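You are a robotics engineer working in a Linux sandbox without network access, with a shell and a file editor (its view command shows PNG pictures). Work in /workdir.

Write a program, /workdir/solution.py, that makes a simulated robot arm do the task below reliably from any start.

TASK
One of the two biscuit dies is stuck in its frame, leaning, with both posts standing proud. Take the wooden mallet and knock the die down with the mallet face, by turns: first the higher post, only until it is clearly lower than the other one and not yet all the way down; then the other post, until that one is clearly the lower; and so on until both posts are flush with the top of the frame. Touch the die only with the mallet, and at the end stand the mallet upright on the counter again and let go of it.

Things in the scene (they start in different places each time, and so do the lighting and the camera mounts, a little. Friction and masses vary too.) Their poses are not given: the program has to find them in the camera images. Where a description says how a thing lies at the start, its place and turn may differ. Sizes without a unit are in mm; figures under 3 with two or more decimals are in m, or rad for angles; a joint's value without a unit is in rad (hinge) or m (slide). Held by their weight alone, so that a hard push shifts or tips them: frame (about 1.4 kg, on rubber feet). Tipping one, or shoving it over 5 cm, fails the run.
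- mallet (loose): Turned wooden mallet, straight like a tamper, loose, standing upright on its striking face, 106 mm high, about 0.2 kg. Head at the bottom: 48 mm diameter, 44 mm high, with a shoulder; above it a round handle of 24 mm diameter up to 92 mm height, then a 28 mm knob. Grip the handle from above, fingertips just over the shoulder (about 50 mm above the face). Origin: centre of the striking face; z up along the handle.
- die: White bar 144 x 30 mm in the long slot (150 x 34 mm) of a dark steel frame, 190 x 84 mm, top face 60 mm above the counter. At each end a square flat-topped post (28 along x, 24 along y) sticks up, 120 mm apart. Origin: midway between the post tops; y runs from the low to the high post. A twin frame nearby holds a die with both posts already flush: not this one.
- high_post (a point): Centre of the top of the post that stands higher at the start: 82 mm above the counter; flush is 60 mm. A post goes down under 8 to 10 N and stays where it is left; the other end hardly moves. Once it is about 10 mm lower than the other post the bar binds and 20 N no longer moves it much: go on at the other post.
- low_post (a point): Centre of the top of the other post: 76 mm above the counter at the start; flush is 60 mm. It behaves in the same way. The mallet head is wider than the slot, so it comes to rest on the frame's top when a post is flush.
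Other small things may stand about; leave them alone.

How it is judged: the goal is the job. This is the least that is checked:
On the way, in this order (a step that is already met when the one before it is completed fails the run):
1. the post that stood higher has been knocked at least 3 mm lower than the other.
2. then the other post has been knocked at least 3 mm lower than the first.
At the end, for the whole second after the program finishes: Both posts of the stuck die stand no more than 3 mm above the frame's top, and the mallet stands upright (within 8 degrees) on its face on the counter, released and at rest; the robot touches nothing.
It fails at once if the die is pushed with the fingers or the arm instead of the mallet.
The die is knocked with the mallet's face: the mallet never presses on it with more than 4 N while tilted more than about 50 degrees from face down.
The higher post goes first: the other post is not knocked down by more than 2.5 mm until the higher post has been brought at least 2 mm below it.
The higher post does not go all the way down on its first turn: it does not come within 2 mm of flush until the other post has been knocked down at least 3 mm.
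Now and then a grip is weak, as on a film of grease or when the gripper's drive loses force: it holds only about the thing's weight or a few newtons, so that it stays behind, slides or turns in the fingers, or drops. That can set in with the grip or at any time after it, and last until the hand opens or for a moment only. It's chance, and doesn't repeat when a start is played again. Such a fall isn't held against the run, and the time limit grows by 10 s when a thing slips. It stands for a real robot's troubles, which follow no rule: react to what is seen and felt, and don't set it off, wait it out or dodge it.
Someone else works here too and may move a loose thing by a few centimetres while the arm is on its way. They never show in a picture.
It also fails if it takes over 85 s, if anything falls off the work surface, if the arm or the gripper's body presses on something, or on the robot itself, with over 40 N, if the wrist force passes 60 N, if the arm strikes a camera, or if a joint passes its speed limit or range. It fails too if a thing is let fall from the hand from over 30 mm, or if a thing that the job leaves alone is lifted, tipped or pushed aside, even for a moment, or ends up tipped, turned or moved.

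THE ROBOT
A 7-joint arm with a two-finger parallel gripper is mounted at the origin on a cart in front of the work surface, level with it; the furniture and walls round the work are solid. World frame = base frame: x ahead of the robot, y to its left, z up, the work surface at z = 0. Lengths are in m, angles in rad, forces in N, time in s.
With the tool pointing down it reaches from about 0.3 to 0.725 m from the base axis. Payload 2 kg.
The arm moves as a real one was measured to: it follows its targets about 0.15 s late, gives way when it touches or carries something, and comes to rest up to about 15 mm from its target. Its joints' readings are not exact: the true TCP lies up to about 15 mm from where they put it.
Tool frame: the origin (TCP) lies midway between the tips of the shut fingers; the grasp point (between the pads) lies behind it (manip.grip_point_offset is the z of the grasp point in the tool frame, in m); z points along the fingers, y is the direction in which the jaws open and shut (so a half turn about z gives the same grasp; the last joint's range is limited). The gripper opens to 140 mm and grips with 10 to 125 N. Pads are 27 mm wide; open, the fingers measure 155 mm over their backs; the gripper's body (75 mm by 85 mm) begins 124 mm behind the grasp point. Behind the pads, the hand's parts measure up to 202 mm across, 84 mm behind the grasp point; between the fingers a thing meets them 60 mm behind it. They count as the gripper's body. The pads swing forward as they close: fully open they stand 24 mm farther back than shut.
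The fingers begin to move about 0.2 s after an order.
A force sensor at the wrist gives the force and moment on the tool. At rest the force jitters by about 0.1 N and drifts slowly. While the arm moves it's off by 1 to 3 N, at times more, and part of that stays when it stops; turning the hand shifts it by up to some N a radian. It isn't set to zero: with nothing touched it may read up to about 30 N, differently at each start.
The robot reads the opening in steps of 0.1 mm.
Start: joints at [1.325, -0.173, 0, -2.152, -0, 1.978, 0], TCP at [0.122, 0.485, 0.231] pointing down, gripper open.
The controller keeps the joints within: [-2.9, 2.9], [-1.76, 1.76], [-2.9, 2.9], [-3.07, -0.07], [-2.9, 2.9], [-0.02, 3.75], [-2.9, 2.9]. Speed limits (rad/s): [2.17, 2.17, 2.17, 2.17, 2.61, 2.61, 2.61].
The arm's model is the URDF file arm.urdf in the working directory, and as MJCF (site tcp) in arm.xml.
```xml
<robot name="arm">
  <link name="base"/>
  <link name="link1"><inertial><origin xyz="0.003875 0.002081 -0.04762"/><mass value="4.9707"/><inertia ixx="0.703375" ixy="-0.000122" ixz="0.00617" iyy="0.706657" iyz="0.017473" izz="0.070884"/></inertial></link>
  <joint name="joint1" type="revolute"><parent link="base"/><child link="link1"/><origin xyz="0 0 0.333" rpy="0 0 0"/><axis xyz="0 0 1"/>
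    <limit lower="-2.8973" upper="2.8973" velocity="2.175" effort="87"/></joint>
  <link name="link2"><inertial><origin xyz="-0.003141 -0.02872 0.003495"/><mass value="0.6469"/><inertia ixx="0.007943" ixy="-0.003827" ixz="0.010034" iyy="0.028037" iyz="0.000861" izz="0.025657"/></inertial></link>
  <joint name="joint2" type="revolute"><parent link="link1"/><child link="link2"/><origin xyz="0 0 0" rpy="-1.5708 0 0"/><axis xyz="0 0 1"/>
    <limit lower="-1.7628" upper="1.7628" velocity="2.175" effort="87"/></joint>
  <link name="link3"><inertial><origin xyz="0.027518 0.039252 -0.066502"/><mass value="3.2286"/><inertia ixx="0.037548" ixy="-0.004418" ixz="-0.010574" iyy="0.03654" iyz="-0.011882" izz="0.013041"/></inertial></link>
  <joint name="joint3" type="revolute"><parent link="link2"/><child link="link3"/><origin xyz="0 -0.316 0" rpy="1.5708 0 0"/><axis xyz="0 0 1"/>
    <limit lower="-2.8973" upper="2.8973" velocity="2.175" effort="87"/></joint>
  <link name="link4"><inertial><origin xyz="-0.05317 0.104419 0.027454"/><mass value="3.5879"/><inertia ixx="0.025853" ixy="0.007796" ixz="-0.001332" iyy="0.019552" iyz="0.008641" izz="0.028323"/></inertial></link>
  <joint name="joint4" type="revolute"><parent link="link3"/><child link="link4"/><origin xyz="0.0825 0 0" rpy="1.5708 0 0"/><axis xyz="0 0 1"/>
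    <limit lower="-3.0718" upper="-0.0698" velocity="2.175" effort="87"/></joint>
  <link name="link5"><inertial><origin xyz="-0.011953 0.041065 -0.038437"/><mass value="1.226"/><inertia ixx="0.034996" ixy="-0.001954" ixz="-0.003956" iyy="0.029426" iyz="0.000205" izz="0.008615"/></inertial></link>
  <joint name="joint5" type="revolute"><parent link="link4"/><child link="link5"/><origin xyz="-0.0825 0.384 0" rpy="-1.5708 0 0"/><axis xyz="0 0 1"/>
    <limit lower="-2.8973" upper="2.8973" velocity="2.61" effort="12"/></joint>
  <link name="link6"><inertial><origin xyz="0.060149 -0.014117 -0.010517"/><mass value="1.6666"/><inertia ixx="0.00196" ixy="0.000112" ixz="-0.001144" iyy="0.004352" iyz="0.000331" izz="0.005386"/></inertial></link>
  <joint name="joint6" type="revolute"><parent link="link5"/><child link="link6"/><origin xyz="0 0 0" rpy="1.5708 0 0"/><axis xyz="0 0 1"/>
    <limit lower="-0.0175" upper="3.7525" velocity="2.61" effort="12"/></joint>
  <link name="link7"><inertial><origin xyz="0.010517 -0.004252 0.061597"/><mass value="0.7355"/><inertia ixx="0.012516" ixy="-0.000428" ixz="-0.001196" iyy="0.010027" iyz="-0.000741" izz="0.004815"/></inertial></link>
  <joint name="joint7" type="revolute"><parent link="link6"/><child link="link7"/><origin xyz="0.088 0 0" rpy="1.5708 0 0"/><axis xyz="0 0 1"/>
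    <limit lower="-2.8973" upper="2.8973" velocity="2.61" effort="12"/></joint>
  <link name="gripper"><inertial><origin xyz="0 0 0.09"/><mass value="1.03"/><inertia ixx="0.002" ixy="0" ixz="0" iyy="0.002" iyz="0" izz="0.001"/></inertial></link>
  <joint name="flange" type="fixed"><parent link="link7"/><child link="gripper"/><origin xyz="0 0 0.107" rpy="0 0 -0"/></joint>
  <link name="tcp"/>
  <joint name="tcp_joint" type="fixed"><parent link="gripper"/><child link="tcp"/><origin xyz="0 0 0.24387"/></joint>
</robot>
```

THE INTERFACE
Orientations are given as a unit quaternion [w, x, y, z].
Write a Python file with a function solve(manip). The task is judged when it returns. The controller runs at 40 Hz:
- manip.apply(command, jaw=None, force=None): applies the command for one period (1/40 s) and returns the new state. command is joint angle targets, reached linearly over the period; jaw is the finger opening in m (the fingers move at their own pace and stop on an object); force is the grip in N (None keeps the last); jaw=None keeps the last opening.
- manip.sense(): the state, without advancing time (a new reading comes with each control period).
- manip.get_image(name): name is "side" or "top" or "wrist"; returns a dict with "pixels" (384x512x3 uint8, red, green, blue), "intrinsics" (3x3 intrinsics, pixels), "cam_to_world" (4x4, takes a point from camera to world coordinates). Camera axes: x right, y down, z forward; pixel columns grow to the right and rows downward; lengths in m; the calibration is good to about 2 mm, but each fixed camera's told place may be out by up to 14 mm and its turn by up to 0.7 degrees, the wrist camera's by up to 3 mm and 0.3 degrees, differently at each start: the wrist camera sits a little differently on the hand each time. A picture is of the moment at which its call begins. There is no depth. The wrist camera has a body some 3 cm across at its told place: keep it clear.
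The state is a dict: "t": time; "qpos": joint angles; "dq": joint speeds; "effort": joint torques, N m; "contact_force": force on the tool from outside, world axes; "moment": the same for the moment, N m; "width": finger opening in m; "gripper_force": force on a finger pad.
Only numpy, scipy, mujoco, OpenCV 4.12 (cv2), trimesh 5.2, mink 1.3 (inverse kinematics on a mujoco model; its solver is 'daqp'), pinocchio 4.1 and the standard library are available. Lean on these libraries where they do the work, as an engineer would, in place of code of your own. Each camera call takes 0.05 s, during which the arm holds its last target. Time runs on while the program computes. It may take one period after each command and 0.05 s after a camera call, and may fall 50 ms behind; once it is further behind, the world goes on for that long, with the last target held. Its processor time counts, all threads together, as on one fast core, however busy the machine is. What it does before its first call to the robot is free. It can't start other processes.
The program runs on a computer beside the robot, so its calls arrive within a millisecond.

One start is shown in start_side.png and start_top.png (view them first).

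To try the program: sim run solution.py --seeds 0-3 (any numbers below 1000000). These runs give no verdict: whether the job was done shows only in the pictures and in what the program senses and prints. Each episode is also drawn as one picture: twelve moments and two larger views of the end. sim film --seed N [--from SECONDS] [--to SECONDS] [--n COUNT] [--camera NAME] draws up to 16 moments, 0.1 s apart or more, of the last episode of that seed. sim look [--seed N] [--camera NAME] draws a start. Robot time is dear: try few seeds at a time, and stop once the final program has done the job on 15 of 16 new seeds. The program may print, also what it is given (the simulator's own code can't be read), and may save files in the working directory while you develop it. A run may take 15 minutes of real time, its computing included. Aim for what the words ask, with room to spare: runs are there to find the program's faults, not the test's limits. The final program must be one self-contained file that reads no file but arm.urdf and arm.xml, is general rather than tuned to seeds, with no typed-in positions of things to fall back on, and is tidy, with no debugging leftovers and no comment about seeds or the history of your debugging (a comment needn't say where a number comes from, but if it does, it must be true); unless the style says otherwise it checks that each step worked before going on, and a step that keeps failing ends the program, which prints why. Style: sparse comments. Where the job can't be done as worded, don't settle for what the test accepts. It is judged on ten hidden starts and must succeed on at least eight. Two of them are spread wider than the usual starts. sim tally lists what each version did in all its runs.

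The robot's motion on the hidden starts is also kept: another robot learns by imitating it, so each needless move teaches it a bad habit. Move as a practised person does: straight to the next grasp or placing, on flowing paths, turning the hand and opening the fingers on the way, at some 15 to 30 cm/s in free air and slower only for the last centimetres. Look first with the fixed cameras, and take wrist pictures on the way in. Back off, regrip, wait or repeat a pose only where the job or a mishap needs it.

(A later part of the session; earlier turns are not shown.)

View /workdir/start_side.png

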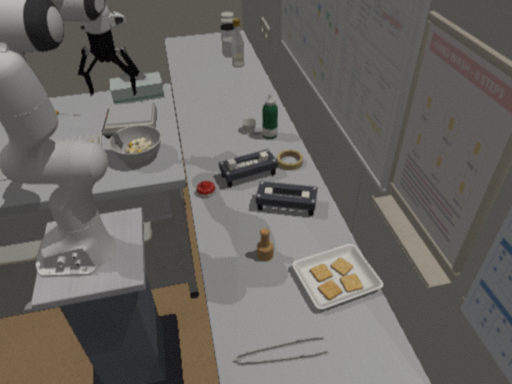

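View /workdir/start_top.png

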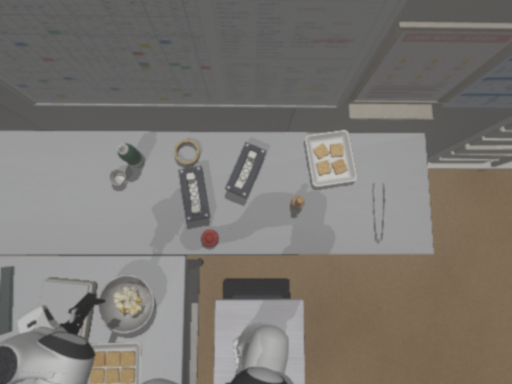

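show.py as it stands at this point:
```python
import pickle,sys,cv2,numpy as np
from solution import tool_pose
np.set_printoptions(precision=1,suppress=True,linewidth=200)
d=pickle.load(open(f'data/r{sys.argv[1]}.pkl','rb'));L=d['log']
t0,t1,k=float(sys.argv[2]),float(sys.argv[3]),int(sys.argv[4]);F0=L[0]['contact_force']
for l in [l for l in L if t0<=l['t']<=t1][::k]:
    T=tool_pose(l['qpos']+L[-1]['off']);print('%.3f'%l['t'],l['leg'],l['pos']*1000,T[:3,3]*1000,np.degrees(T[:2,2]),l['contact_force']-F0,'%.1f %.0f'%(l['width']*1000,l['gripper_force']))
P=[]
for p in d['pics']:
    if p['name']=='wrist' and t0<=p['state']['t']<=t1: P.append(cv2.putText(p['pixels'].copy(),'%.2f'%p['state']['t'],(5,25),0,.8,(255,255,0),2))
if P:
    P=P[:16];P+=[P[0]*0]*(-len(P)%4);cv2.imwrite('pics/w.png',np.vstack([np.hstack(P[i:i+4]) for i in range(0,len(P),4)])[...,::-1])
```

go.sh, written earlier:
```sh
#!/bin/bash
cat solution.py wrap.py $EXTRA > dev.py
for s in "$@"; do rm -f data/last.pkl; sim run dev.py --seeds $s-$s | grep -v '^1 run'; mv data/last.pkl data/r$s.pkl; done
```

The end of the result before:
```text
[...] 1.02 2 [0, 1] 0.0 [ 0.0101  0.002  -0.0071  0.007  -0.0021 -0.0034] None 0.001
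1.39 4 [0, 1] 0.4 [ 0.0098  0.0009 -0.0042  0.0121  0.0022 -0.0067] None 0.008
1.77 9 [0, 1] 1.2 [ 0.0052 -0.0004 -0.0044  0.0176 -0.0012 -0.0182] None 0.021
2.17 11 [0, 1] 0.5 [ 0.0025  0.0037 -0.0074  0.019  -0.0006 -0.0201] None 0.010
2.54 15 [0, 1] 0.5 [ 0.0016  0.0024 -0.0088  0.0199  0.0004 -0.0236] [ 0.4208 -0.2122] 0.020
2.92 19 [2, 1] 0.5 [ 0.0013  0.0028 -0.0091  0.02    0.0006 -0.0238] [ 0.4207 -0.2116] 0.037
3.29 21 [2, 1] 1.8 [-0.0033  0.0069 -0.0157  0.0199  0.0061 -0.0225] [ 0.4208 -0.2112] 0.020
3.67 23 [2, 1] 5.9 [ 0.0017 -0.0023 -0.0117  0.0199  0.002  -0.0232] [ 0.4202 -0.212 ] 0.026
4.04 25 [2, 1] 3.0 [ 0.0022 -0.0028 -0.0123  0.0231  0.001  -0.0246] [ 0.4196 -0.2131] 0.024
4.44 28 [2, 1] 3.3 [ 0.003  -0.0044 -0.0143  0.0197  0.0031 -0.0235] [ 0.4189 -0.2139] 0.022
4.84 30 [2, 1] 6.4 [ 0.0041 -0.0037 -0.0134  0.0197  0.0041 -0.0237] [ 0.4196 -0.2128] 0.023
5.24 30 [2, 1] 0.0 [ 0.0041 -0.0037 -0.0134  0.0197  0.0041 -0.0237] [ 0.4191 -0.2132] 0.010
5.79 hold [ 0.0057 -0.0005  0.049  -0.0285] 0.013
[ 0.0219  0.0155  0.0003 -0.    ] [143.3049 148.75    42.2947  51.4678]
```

```bash
cd /workdir; ./go.sh 1 2; python show.py 2 5.5 13 2
```

```text
seed 1: stopped at 4.23 s: the program stopped with an error, or used up its computing time (4.23 s, 0.11 s of it while the program computed)
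  peaks (forces smoothed over 0.04 s; joint_speed as a share of its limit): {'wrist_N': 2.1, 'joint_speed': 0.34}
  printed:
    Traceback (most recent call last):
      File "/workdir/dev.py", line 769, in solve
        try: _solve(r)
             ~~~~~~^^^
      File "/workdir/dev.py", line 748, in solve
        Job(manip).run()
        ~~~~~~~~~~~~~~^^
      File "/workdir/dev.py", line 721, in run
        self.frame, self.heights = self.survey.stuck_die()
        ^^^^^^^^^^^^^^^^^^^^^^^^
    TypeError: cannot unpack non-iterable NoneType object
    survey [-0.0051  0.0054  0.0227  0.0009 -0.0006 -0.002   0.0003  0.     -0.0001 -0.0002  0.0006 -0.0004] [nan nan nan nan] [ 1.2446 -0.9214  0.      0.    ]
seed 1 drawn, picture: /workdir/pics/film_18_1.png
seed 2: ran (14.63 s, 0.11 s of it while the program computed)
  peaks (forces smoothed over 0.04 s; joint_speed as a share of its limit): {'wrist_N': 14.6, 'joint_speed': 0.31}; upsets: ['frame was moved 19 mm at 2.8 s']
  printed:
    survey [ 0.0039 -0.0085 -0.0053  0.0166 -0.0014 -0.0216  0.0002  0.0014 -0.0005 -0.0002 -0.0001  0.    ] [ 0.0224  0.0159 -0.0005 -0.0005] [52.3285 75.8142 38.9899 40.1591]
    grip 5.0333 0.023842000000000002 77.64970648744338 [ 0.0008 -0.0006  0.0489 -0.0152] 0.048879421943271356 [0.0002 0.0006]
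    hold 5.3583 0.023842000000000002 [-0.      0.0001  0.0006 -0.0021]
    posts 6.0833 2 [0.0228 0.0156] [0.0224 0.0159]
    hold 6.0833 0.023842000000000002 [ 0.      0.0001 -0.0001 -0.0035]
    knock 7.4083 0.022236015715442398 0.008051922165207864 0.0074563781068520685
    posts 8.1833 3 [0.0064 0.0159] [0.0079 0.0159]
    hold 8.1833 0.023842000000000002 [-0.     -0.      0.0003 -0.0032]
    knock 8.8583 0.01599781788613172 0.004852532177144708 0.00017539745418129749
    posts 9.6333 3 [0.0069 0.0008] [0.0079 0.    ]
    hold 9.6333 0.023842000000000002 [-0.      0.      0.0005 -0.003 ]
    knock 10.2583 0.006522768423720099 0.002639315840016143 0.00020776943089534372
    posts 10.4583 3 [   nan 0.0017] [0. 0.]
    hold 10.4583 0.023842000000000002 [ 0.0008 -0.0005  0.049  -0.0217]
    posts 10.8333 2 [   nan 0.0016] [0. 0.]
    hold 10.8333 0.023842000000000002 [ 0.0008 -0.0005  0.0486 -0.0223]
    down 12.0083 -4.91155380697994e-05
    end [ 0.001 -0.   ]
seed 2 drawn, picture: /workdir/pics/film_19_2.png
5.508 1 [ 426.7 -208.3  136.3] [ 420.9 -216.2  103.2] [ 0.2 -0.2] [-2.2 -0.5 -2.2] 23.8 78
5.558 1 [ 432.  -203.3  145.1] [ 421.4 -215.5  113.6] [ 0.2 -0.2] [-2.2  0.  -1.4] 23.8 78
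5.608 1 [ 438.4 -197.1  152.8] [ 422.9 -213.9  123.7] [ 0.1 -0.2] [-1.7 -0.8 -1.4] 23.8 78
5.658 1 [ 445.6 -190.3  158.7] [ 426.1 -210.7  133.2] [ 0.1 -0.2] [-1.7 -1.7 -2.5] 23.8 78
5.708 1 [ 453.2 -183.   162.7] [ 431.  -206.   141.9] [ 0.1 -0.2] [-0.  -1.8 -1.2] 23.8 78
5.758 1 [ 461.4 -175.1  164.9] [ 437.2 -200.   149.6] [ 0.1 -0.2] [ 0.7 -2.  -0.7] 23.8 78
5.808 1 [ 470.1 -166.9  165.1] [ 444.1 -193.   156. ] [ 0.2 -0.2] [-0.2 -0.7 -1.9] 23.8 78
5.858 1 [ 479.1 -158.2  163.5] [ 451.6 -185.3  160.7] [ 0.2 -0.2] [-1.  -2.  -0.4] 23.8 78
5.908 1 [ 488.7 -149.   160. ] [ 459.8 -177.4  163.5] [ 0.2 -0.2] [ 0.  -1.8  0.2] 23.8 78
5.958 2 [ 497.4 -140.8  156.3] [ 468.4 -169.1  164.1] [ 0.2 -0.2] [-1.6  0.1 -0.8] 23.8 78
6.008 2 [ 504.6 -133.9  152.7] [ 477.1 -160.5  162.7] [ 0.2 -0.2] [-0.3 -0.4 -1.3] 23.8 78
6.108 2 [ 514.6 -124.1  145.7] [ 493.3 -143.1  156. ] [-0.2 -0.1] [-0.9 -1.4 -1.5] 23.8 78
6.158 2 [ 517.6 -121.2  142.2] [ 501.7 -135.   151.7] [-0.2 -0.1] [ 1.5  1.8 -2. ] 23.8 78
6.208 2 [ 519.3 -119.5  138.7] [ 508.4 -128.3  147.5] [-0.3 -0. ] [ 1.3  1.8 -2.7] 23.8 78
6.258 2 [ 519.9 -118.9  135.2] [ 513.1 -124.   143.7] [-0.3 -0. ] [ 1.5  0.1 -2.2] 23.8 78
6.308 2 [ 520.2 -118.6  131.7] [ 516.1 -121.6  140.3] [-0.3 -0. ] [ 1.2  1.2 -2.5] 23.8 78
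6.358 2 [ 520.3 -118.5  128.2] [ 517.7 -120.5  137.2] [-0.3 -0. ] [-0.3  0.9 -3. ] 23.8 78
6.408 2 [ 520.4 -118.5  124.7] [ 518.4 -120.5  134.6] [-0.3 -0. ] [-0.1  0.1 -2.5] 23.8 78
6.458 2 [ 520.4 -118.4  121.2] [ 519.  -120.7  132.3] [-0.3 -0. ] [-0.  -0.3 -1.4] 23.8 78
6.508 2 [ 520.4 -118.4  118.7] [ 519.4 -120.7  130.2] [-0.3 -0. ] [-1.7 -0.5  4.3] 23.8 78
6.558 2 [ 520.4 -118.4  117.6] [ 519.3 -120.7  129. ] [-0.2 -0.1] [-1.3 -0.7  4.5] 23.8 78
6.608 2 [ 520.4 -118.4  117.2] [ 518.7 -120.6  127.2] [-0.2 -0.1] [-0.8 -1.3  5.4] 23.8 79
6.658 2 [ 520.4 -118.4  117.2] [ 518.8 -120.6  124.7] [-0.1 -0.1] [-0.7 -2.1  6. ] 23.8 79
6.708 2 [ 520.4 -118.4  117.2] [ 518.7 -120.6  122.1] [-0.  -0.1] [ 0.6 -1.3  5.1] 23.8 79
6.758 2 [ 520.4 -118.4  117.2] [ 518.7 -120.5  120.1] [ 0.  -0.1] [ 0.8 -1.   5.6] 23.8 79
6.808 2 [ 520.4 -118.4  117.2] [ 518.6 -120.5  118.7] [-0.  -0.1] [ 0.9 -0.9  6.5] 23.8 79
6.858 2 [ 520.4 -118.4  117.2] [ 518.6 -120.4  117.5] [-0.1 -0.1] [ 0.2 -1.   7.8] 23.8 79
6.908 2 [ 520.4 -118.4  117.2] [ 518.8 -120.5  117. ] [-0.1 -0.1] [-0.5 -1.2 10.6] 23.8 79
6.958 2 [ 520.4 -118.4  117.2] [ 518.8 -120.5  117. ] [-0.1 -0.1] [-0.5 -0.9 10.4] 23.8 79
7.008 2 [ 520.4 -118.4  117.2] [ 518.8 -120.5  116.9] [-0.1 -0.1] [-0.6 -1.1 10.3] 23.8 79
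7.058 2 [ 520.4 -118.4  117.2] [ 518.8 -120.5  116.9] [-0.1 -0.1] [-0.6 -1.1 10.4] 23.8 79
7.108 2 [ 520.4 -118.4  117.2] [ 518.8 -120.5  116.9] [-0.1 -0.1] [-0.7 -1.2 11.1] 23.8 79
7.158 2 [ 520.4 -118.4  117.2] [ 518.7 -120.5  116.8] [-0.1 -0.1] [-0.9 -1.3 11.5] 23.8 79
7.208 2 [ 520.4 -118.4  117.2] [ 518.7 -120.5  116.8] [-0.1 -0.1] [-0.7 -1.4 12.2] 23.8 79
7.258 2 [ 520.4 -118.4  117.2] [ 518.6 -120.5  116.7] [-0.1 -0.1] [-0.7 -1.6 12.7] 23.8 79
7.308 2 [ 520.4 -118.4  117.2] [ 518.6 -120.5  116.5] [-0.1 -0.1] [-0.5 -1.5 13.5] 23.8 79
7.358 2 [ 520.4 -118.4  117.2] [ 518.5 -120.5  116.4] [-0.1 -0.1] [-0.5 -1.4 13.9] 23.8 79
7.408 2 [ 520.4 -118.4  117.2] [ 518.5 -120.5  116.3] [-0.1 -0.1] [-0.5 -1.4 14.5] 23.8 79
7.458 0 [ 520.4 -118.4  118.7] [ 518.5 -120.5  116.2] [-0.1 -0.1] [-0.3 -1.3 15. ] 23.8 79
7.508 0 [ 520.4 -118.4  122.2] [ 519.1 -120.7  116.7] [-0.1 -0.1] [-1.1 -0.7  4.8] 23.8 78
7.558 0 [ 520.4 -118.4  127.7] [ 519.6 -120.6  117.3] [ 0.  -0.1] [-0.6 -0.2 -1.7] 23.8 78
7.608 1 [ 520.2 -117.   133.7] [ 519.9 -120.2  117.8] [ 0.1 -0.1] [ 0.1 -0.4 -2.6] 23.8 78
7.658 1 [ 519.7 -113.5  139.6] [ 520.5 -119.8  119.9] [ 0.2 -0.1] [ 0.5 -0.6 -4.1] 23.8 78
7.708 1 [ 518.8 -108.1  145. ] [ 521.1 -119.2  124. ] [ 0.2 -0.2] [-0.  -1.  -4.1] 23.8 78
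7.758 1 [ 517.8 -101.1  149.4] [ 521.4 -117.7  129.8] [ 0.2 -0.2] [-1.  -1.2 -3.2] 23.8 78
7.808 1 [516.5 -92.8 152.3] [ 521.5 -114.9  136.5] [ 0.3 -0.2] [-0.6 -2.2 -1.6] 23.8 78
7.858 1 [515.1 -83.2 153.5] [ 521.1 -110.2  142.9] [ 0.3 -0.2] [-0.7 -2.5 -1. ] 23.8 78
7.908 1 [513.5 -72.5 153.2] [ 520.2 -103.6  148.4] [ 0.3 -0.2] [-0.9 -2.3 -0.8] 23.8 78
7.958 1 [511.7 -60.6 151.3] [519.2 -95.3 152.5] [ 0.3 -0.2] [-0.2 -1.4  0.1] 23.8 78
8.008 1 [509.7 -47.3 148.1] [517.9 -85.5 154.5] [ 0.3 -0.2] [ 0.4 -1.1  0.7] 23.8 78
8.058 2 [507.8 -35.  144.7] [515.7 -74.5 154.3] [ 0.2 -0.2] [ 0.1 -0.9  0.6] 23.8 78
8.108 2 [506.2 -24.6 141.2] [512.4 -62.4 152.4] [-0.1 -0.1] [ 1.1 -0.7  0.6] 23.8 78
8.208 2 [504.   -9.8 134.2] [507.4 -37.2 145.4] [-0.3 -0.1] [-0.6 -1.7 -1.4] 23.8 78
8.258 2 [503.2  -5.1 130.7] [505.3 -25.1 141.2] [-0.3 -0.1] [-0.2  2.4 -3.4] 23.8 78
8.308 2 [502.8  -2.1 127.2] [503.6 -15.4 137.5] [-0.3 -0.1] [-0.6  2.9 -3.1] 23.8 78
8.358 2 [502.6  -0.9 123.7] [502.6  -8.9 134.4] [-0.3 -0.1] [-0.9  1.9 -2.3] 23.8 78
8.408 2 [502.5  -0.4 120.2] [501.8  -5.1 131.7] [-0.2 -0.1] [ 0.3  1.4 -2. ] 23.8 78
8.458 2 [502.4  -0.1 116.7] [501.4  -3.4 129.1] [-0.1 -0.1] [ 0.7  0.5 -2. ] 23.8 78
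8.508 2 [502.4  -0.  113.2] [501.3  -2.9 126.2] [-0.  -0.1] [-0.3  0.1 -2. ] 23.8 78
8.558 2 [502.4   0.  109.9] [501.8  -3.  123.9] [ 0.  -0.1] [-1.4  0.6  3.8] 23.8 78
8.608 2 [502.4   0.1 108.2] [502.3  -2.9 122.5] [ 0.1 -0.1] [-1.2 -0.2  4.7] 23.8 78
8.658 2 [502.4   0.1 107.5] [501.9  -2.7 120.2] [ 0.  -0.1] [-0. -0.  6.] 23.8 78
8.708 2 [502.4   0.1 107.3] [501.7  -2.5 116.8] [ 0.1 -0.1] [ 0.2 -0.8  4.5] 23.8 78
8.758 2 [502.4   0.1 107.3] [501.7  -2.5 113.1] [ 0.1 -0.1] [-0.1 -0.3  5.1] 23.8 78
8.808 2 [502.4   0.1 107.3] [501.8  -2.4 110.5] [ 0.1 -0.1] [ 0.3 -1.5  5.9] 23.8 79
8.858 2 [502.4   0.1 107.3] [501.9  -2.6 109.1] [ 0.1 -0.1] [-1.2 -1.6 15.3] 23.8 79
8.908 0 [502.4   0.1 108.8] [502.   -2.6 109.1] [ 0.1 -0.1] [-1.3 -0.3 10.9] 23.8 79
8.958 0 [502.4   0.1 112.3] [502.2  -2.6 109.4] [ 0.1 -0.1] [-1.7 -0.3  4.7] 23.8 78
9.008 0 [502.4   0.1 117.8] [502.3  -2.5 109.6] [ 0.1 -0.1] [-0.3 -0.2 -0.9] 23.8 78
9.058 1 [502.6  -1.4 123.9] [502.5  -2.4 109.9] [ 0.2 -0.1] [ 0.  -0.2 -2.7] 23.8 78
9.108 1 [503.2  -4.9 129.9] [502.9  -2.3 111.5] [ 0.3 -0.1] [-0.5  0.1 -3.9] 23.8 78
9.158 1 [504.  -10.2 135.5] [503.4  -2.4 115.2] [ 0.3 -0.1] [ 0.  -0.5 -4.2] 23.8 78
9.208 1 [505.1 -17.3 140.2] [504.2  -3.2 120.7] [ 0.3 -0.1] [ 0.4  0.9 -4.1] 23.8 78
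9.258 1 [506.4 -25.8 143.5] [505.1  -5.4 127.2] [ 0.4 -0.1] [ 0.2  1.8 -2.8] 23.8 78
9.308 1 [507.8 -35.5 145.1] [506.1  -9.7 133.7] [ 0.4 -0.1] [ 0.3  1.8 -1.3] 23.8 78
9.358 1 [509.5 -46.2 145.1] [507.3 -16.2 139.2] [ 0.4 -0.1] [ 0.3  1.9 -0.1] 23.8 78
9.408 1 [511.3 -58.1 143.4] [508.4 -24.7 143.4] [ 0.4 -0.1] [ 0.1  1.8 -0. ] 23.8 78
9.458 1 [513.3 -71.3 140.3] [509.4 -34.7 145.8] [ 0.5 -0.1] [ 0.8  0.9 -0.1] 23.8 78
9.508 2 [515.2 -83.5 136.9] [510.5 -45.8 146.4] [ 0.5 -0.2] [-0.9 -0.6 -1.2] 23.8 78
9.558 2 [516.7 -93.7 133.4] [511.3 -57.8 145.1] [ 0.4 -0.2] [ 0.8 -0.3 -0.7] 23.8 78
9.658 2 [ 519.  -108.4  126.4] [513.  -82.2 138.8] [ 0.  -0.1] [ 0.8  0.6 -1.5] 23.8 78
9.708 2 [ 519.8 -113.6  122.9] [514.6 -94.1 134.7] [-0.  -0.1] [ 1.5 -3.7 -2. ] 23.8 78
9.758 2 [ 520.4 -117.3  119.4] [ 516.1 -103.8  130.7] [-0.1 -0.1] [-0.3 -3.1 -2.8] 23.8 78
9.808 2 [ 520.6 -119.   115.9] [ 517.4 -110.6  126.8] [-0.1 -0.1] [ 0.3 -2.5 -2.9] 23.8 78
9.858 2 [ 520.8 -119.8  112.4] [ 518.5 -114.9  123.2] [-0.1 -0.1] [ 0.7 -1.7 -2.6] 23.8 78
9.908 2 [ 520.8 -120.1  109.4] [ 519.4 -117.3  119.8] [-0.1 -0.1] [ 0.4 -2.  -2.2] 23.8 78
9.958 2 [ 520.8 -120.2  108. ] [ 520.  -118.5  116.6] [-0.2 -0.1] [-0.2 -1.5 -1.8] 23.8 78
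10.008 2 [ 520.8 -120.3  107.4] [ 520.6 -118.7  114.7] [-0.2 -0.1] [-1.3  1.3  4.3] 23.8 78
10.058 2 [ 520.8 -120.3  107.4] [ 520.6 -118.6  114.2] [-0.2 -0.1] [-1.7  1.   3.8] 23.8 78
10.108 2 [ 520.8 -120.3  107.4] [ 520.3 -118.6  113.6] [-0.2 -0.1] [-0.   0.4  5.4] 23.8 78
10.158 2 [ 520.8 -120.3  107.4] [ 520.1 -118.5  112.3] [-0.1 -0.1] [0.1 1.4 5.3] 23.8 79
10.208 2 [ 520.8 -120.3  107.4] [ 519.8 -118.5  110.7] [-0.1 -0.1] [0.1 1.4 5.7] 23.8 79
10.258 2 [ 520.8 -120.3  107.4] [ 519.8 -118.5  109.1] [-0.1 -0.1] [-2.7  1.2 16.4] 23.8 80
10.308 0 [ 520.8 -120.3  108.9] [ 520.  -118.5  109.1] [-0.1 -0.1] [-1.5  1.5 12.2] 23.8 79
10.358 0 [ 520.8 -120.3  112.4] [ 520.2 -118.7  109.4] [-0.1 -0.1] [-0.9  1.5  4.2] 23.8 78
10.408 1 [ 520.8 -120.3  114.9] [ 520.4 -118.8  109.6] [-0.  -0.1] [-0.1  0.  -0.7] 23.8 78
10.508 1 [ 515.4 -125.4  127.7] [ 521.  -119.7  111.1] [ 0.1 -0.2] [-0.  -0.1 -2.6] 23.8 78
10.558 1 [ 510.7 -129.8  132.1] [ 521.6 -120.3  113.4] [ 0.3 -0.2] [ 0.9  0.7 -4.1] 23.8 78
10.608 1 [ 504.9 -135.3  135.5] [ 520.7 -121.6  117.4] [ 0.3 -0.2] [ 1.2  0.7 -3.9] 23.8 78
10.658 1 [ 498.1 -141.7  137.3] [ 518.5 -124.5  122.8] [ 0.3 -0.2] [ 1.5  1.7 -3.5] 23.8 78
10.708 1 [ 490.3 -149.   137.6] [ 514.7 -129.   128.6] [ 0.2 -0.2] [ 2.2  2.1 -1.7] 23.8 78
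10.758 1 [ 481.7 -157.1  136.3] [ 509.6 -134.9  133.8] [ 0.3 -0.2] [ 1.5  1.3 -1.2] 23.8 78
10.858 1 [ 461.8 -175.8  132.2] [ 494.6 -149.6  138.9] [ 0.3 -0.2] [1.5 0.8 0.4] 23.8 78
10.908 2 [ 451.8 -185.2  130.8] [ 484.9 -157.4  138.8] [ 0.1 -0.2] [-1.2 -2.2 -0.9] 23.8 78
10.958 2 [ 442.4 -194.   127.8] [ 474.8 -165.   137.6] [-0.1 -0.1] [ 0.9  0.5 -0.1] 23.8 78
11.008 2 [ 434.1 -201.9  123.3] [ 464.3 -173.6  135.3] [-0.2 -0. ] [ 0.6  0.1 -0.8] 23.8 78
11.058 2 [ 427.  -208.5  117.8] [ 453.8 -183.   132.3] [-0.2 -0. ] [-0.5 -0.4 -1.1] 23.8 78
11.108 2 [ 421.3 -213.9  111.7] [ 443.7 -192.3  128.8] [-0.2  0. ] [-2.5 -0.4 -0.7] 23.8 78
11.158 2 [ 417.  -217.9  105.3] [ 434.7 -200.7  124.6] [-0.2  0. ] [-0.9 -0.9 -0.6] 23.8 78
11.208 2 [ 414.2 -220.6   98.8] [ 427.2 -207.9  119.3] [-0.2  0. ] [-0.8 -2.  -0.4] 23.8 78
11.258 2 [ 412.8 -221.8   92.1] [ 421.1 -213.4  113.4] [-0.2  0. ] [-0.2 -1.5 -2.2] 23.8 78
11.308 2 [ 412.9 -221.8   85.3] [ 416.4 -217.3  107.4] [-0.2 -0. ] [-2.1 -1.9 -1.5] 23.8 78
11.358 2 [ 414.5 -220.3   78.5] [ 413.5 -219.6  101.2] [-0.1 -0. ] [-1.9 -1.7 -2.3] 23.8 78
11.408 3 [ 417.1 -217.8   72. ] [ 412.1 -220.7   94.8] [-0.1 -0. ] [-0.8 -1.6 -1.1] 23.8 78
11.458 3 [ 419.2 -215.9   67.4] [ 412.3 -220.7   88.2] [-0.1 -0.1] [-0.7 -0.3 -1.5] 23.8 78
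11.508 3 [ 420.1 -215.    63.9] [ 413.4 -220.1   81.6] [-0.1 -0.1] [-0.6 -0.3 -2.5] 23.8 78
11.558 3 [ 419.9 -215.2   61.3] [ 415.3 -219.    75.4] [-0.1 -0.1] [-0.  -0.5 -2.7] 23.8 78
11.608 3 [ 419.6 -215.5   58.8] [ 417.3 -217.6   70. ] [-0.1 -0.1] [ 0.2  0.3 -3.1] 23.8 78
11.658 3 [ 419.5 -215.6   56.3] [ 418.9 -216.5   65.7] [-0.1 -0.1] [ 0.7  0.5 -3. ] 23.8 78
11.708 3 [ 419.4 -215.6   53.8] [ 419.6 -216.    62.5] [-0.1 -0.1] [ 0.7  0.3 -2.2] 23.8 78
11.758 3 [ 419.4 -215.6   51.3] [ 419.7 -216.    60. ] [-0.1 -0.1] [ 0.5 -0.3 -1.7] 23.8 78
11.808 3 [ 419.4 -215.6   48.8] [ 419.7 -216.    57.7] [-0.1 -0.1] [ 0.6 -0.2 -1.4] 23.8 78
11.858 3 [ 419.4 -215.7   47.2] [ 419.6 -215.9   55.3] [-0.1 -0.1] [ 0.1 -0.2 -1.9] 23.8 78
11.908 3 [ 419.4 -215.7   46.5] [ 419.4 -215.9   52.9] [-0.1 -0.1] [ 0.1 -0.5 -1.7] 23.8 78
11.958 3 [ 419.4 -215.7   46.3] [ 419.3 -215.8   50.5] [-0.1 -0.1] [ 0.3  0.2 -1.8] 23.8 78
12.008 3 [ 419.4 -215.7   46.3] [ 419.5 -215.9   48.8] [-0.1 -0.1] [-2.6 -1.5 10.6] 23.8 79
12.058 3 [ 419.4 -215.7   46.3] [ 420.2 -216.2   49. ] [ 0.  -0.1] [ 0.2 -0.2  0.3] 23.8 78
12.108 3 [ 419.4 -215.7   46.3] [ 420.2 -216.2   49. ] [ 0.  -0.1] [-0.  -0.1  0.5] 23.8 78
12.158 3 [ 419.4 -215.7   46.3] [ 420.2 -216.2   49. ] [ 0.  -0.1] [-0.2 -0.1  0.5] 23.8 78
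12.208 3 [ 419.4 -215.7   46.3] [ 420.2 -216.2   49. ] [ 0.  -0.1] [ 0.1 -0.1  0.5] 23.8 78
12.258 3 [ 419.4 -215.7   46.3] [ 420.1 -216.2   48.9] [ 0.  -0.1] [ 0.3 -0.  -0. ] 33.8 0
12.308 0 [ 419.4 -215.7   46.8] [ 420.2 -216.2   48.9] [ 0.1 -0.1] [ 0.2 -0.5 -0.1] 46.2 0
12.358 0 [ 419.4 -215.7   49.3] [ 420.3 -216.3   48.9] [ 0.1 -0.1] [ 0.3 -0.1  0.2] 58.7 0
12.408 0 [ 419.4 -215.7   53.8] [ 420.3 -216.3   48.9] [ 0.1 -0.1] [0.2 0.  0.1] 63.8 0
12.458 0 [ 419.4 -215.7   60.3] [ 420.4 -216.3   49. ] [ 0.1 -0.2] [ 0.3 -0.5 -0.6] 63.9 0
12.508 0 [ 419.4 -215.7   68.8] [ 421.  -216.6   50.3] [ 0.2 -0.2] [ 0.7 -0.9 -1. ] 64.1 0
12.558 0 [ 419.4 -215.7   78.8] [ 421.6 -216.9   53.6] [ 0.3 -0.3] [-0.1 -0.1 -1.7] 64.1 0
12.608 0 [ 419.4 -215.7   88.8] [ 421.9 -217.1   59.4] [ 0.4 -0.3] [-0.1 -1.  -1.9] 64.1 0
12.658 0 [ 419.4 -215.7   98.8] [ 422.3 -217.3   67.6] [ 0.5 -0.3] [ 0.6 -0.8 -0.6] 64.1 0
12.708 0 [ 419.4 -215.7  108.6] [ 422.7 -217.5   77.6] [ 0.5 -0.4] [ 0.4 -0.4  0.5] 64.1 0
12.758 0 [ 419.4 -215.7  117.3] [ 422.9 -217.6   88.4] [ 0.5 -0.4] [ 0.5 -0.7  0.8] 64.1 0
12.808 0 [ 419.4 -215.7  124.7] [ 422.8 -217.6   99.2] [ 0.5 -0.4] [-0.   0.3  1.9] 64.1 0
12.858 0 [ 419.4 -215.7  130.6] [ 422.5 -217.5  109.3] [ 0.5 -0.4] [0.2 1.2 1.1] 64.1 0
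12.908 0 [ 419.4 -215.7  135.2] [ 422.1 -217.3  118.2] [ 0.5 -0.4] [-0.3  0.   0.9] 64.1 0
12.958 0 [ 419.4 -215.7  138. ] [ 421.7 -217.1  125.7] [ 0.5 -0.4] [ 0.5 -0.4  1.4] 64.1 0
```

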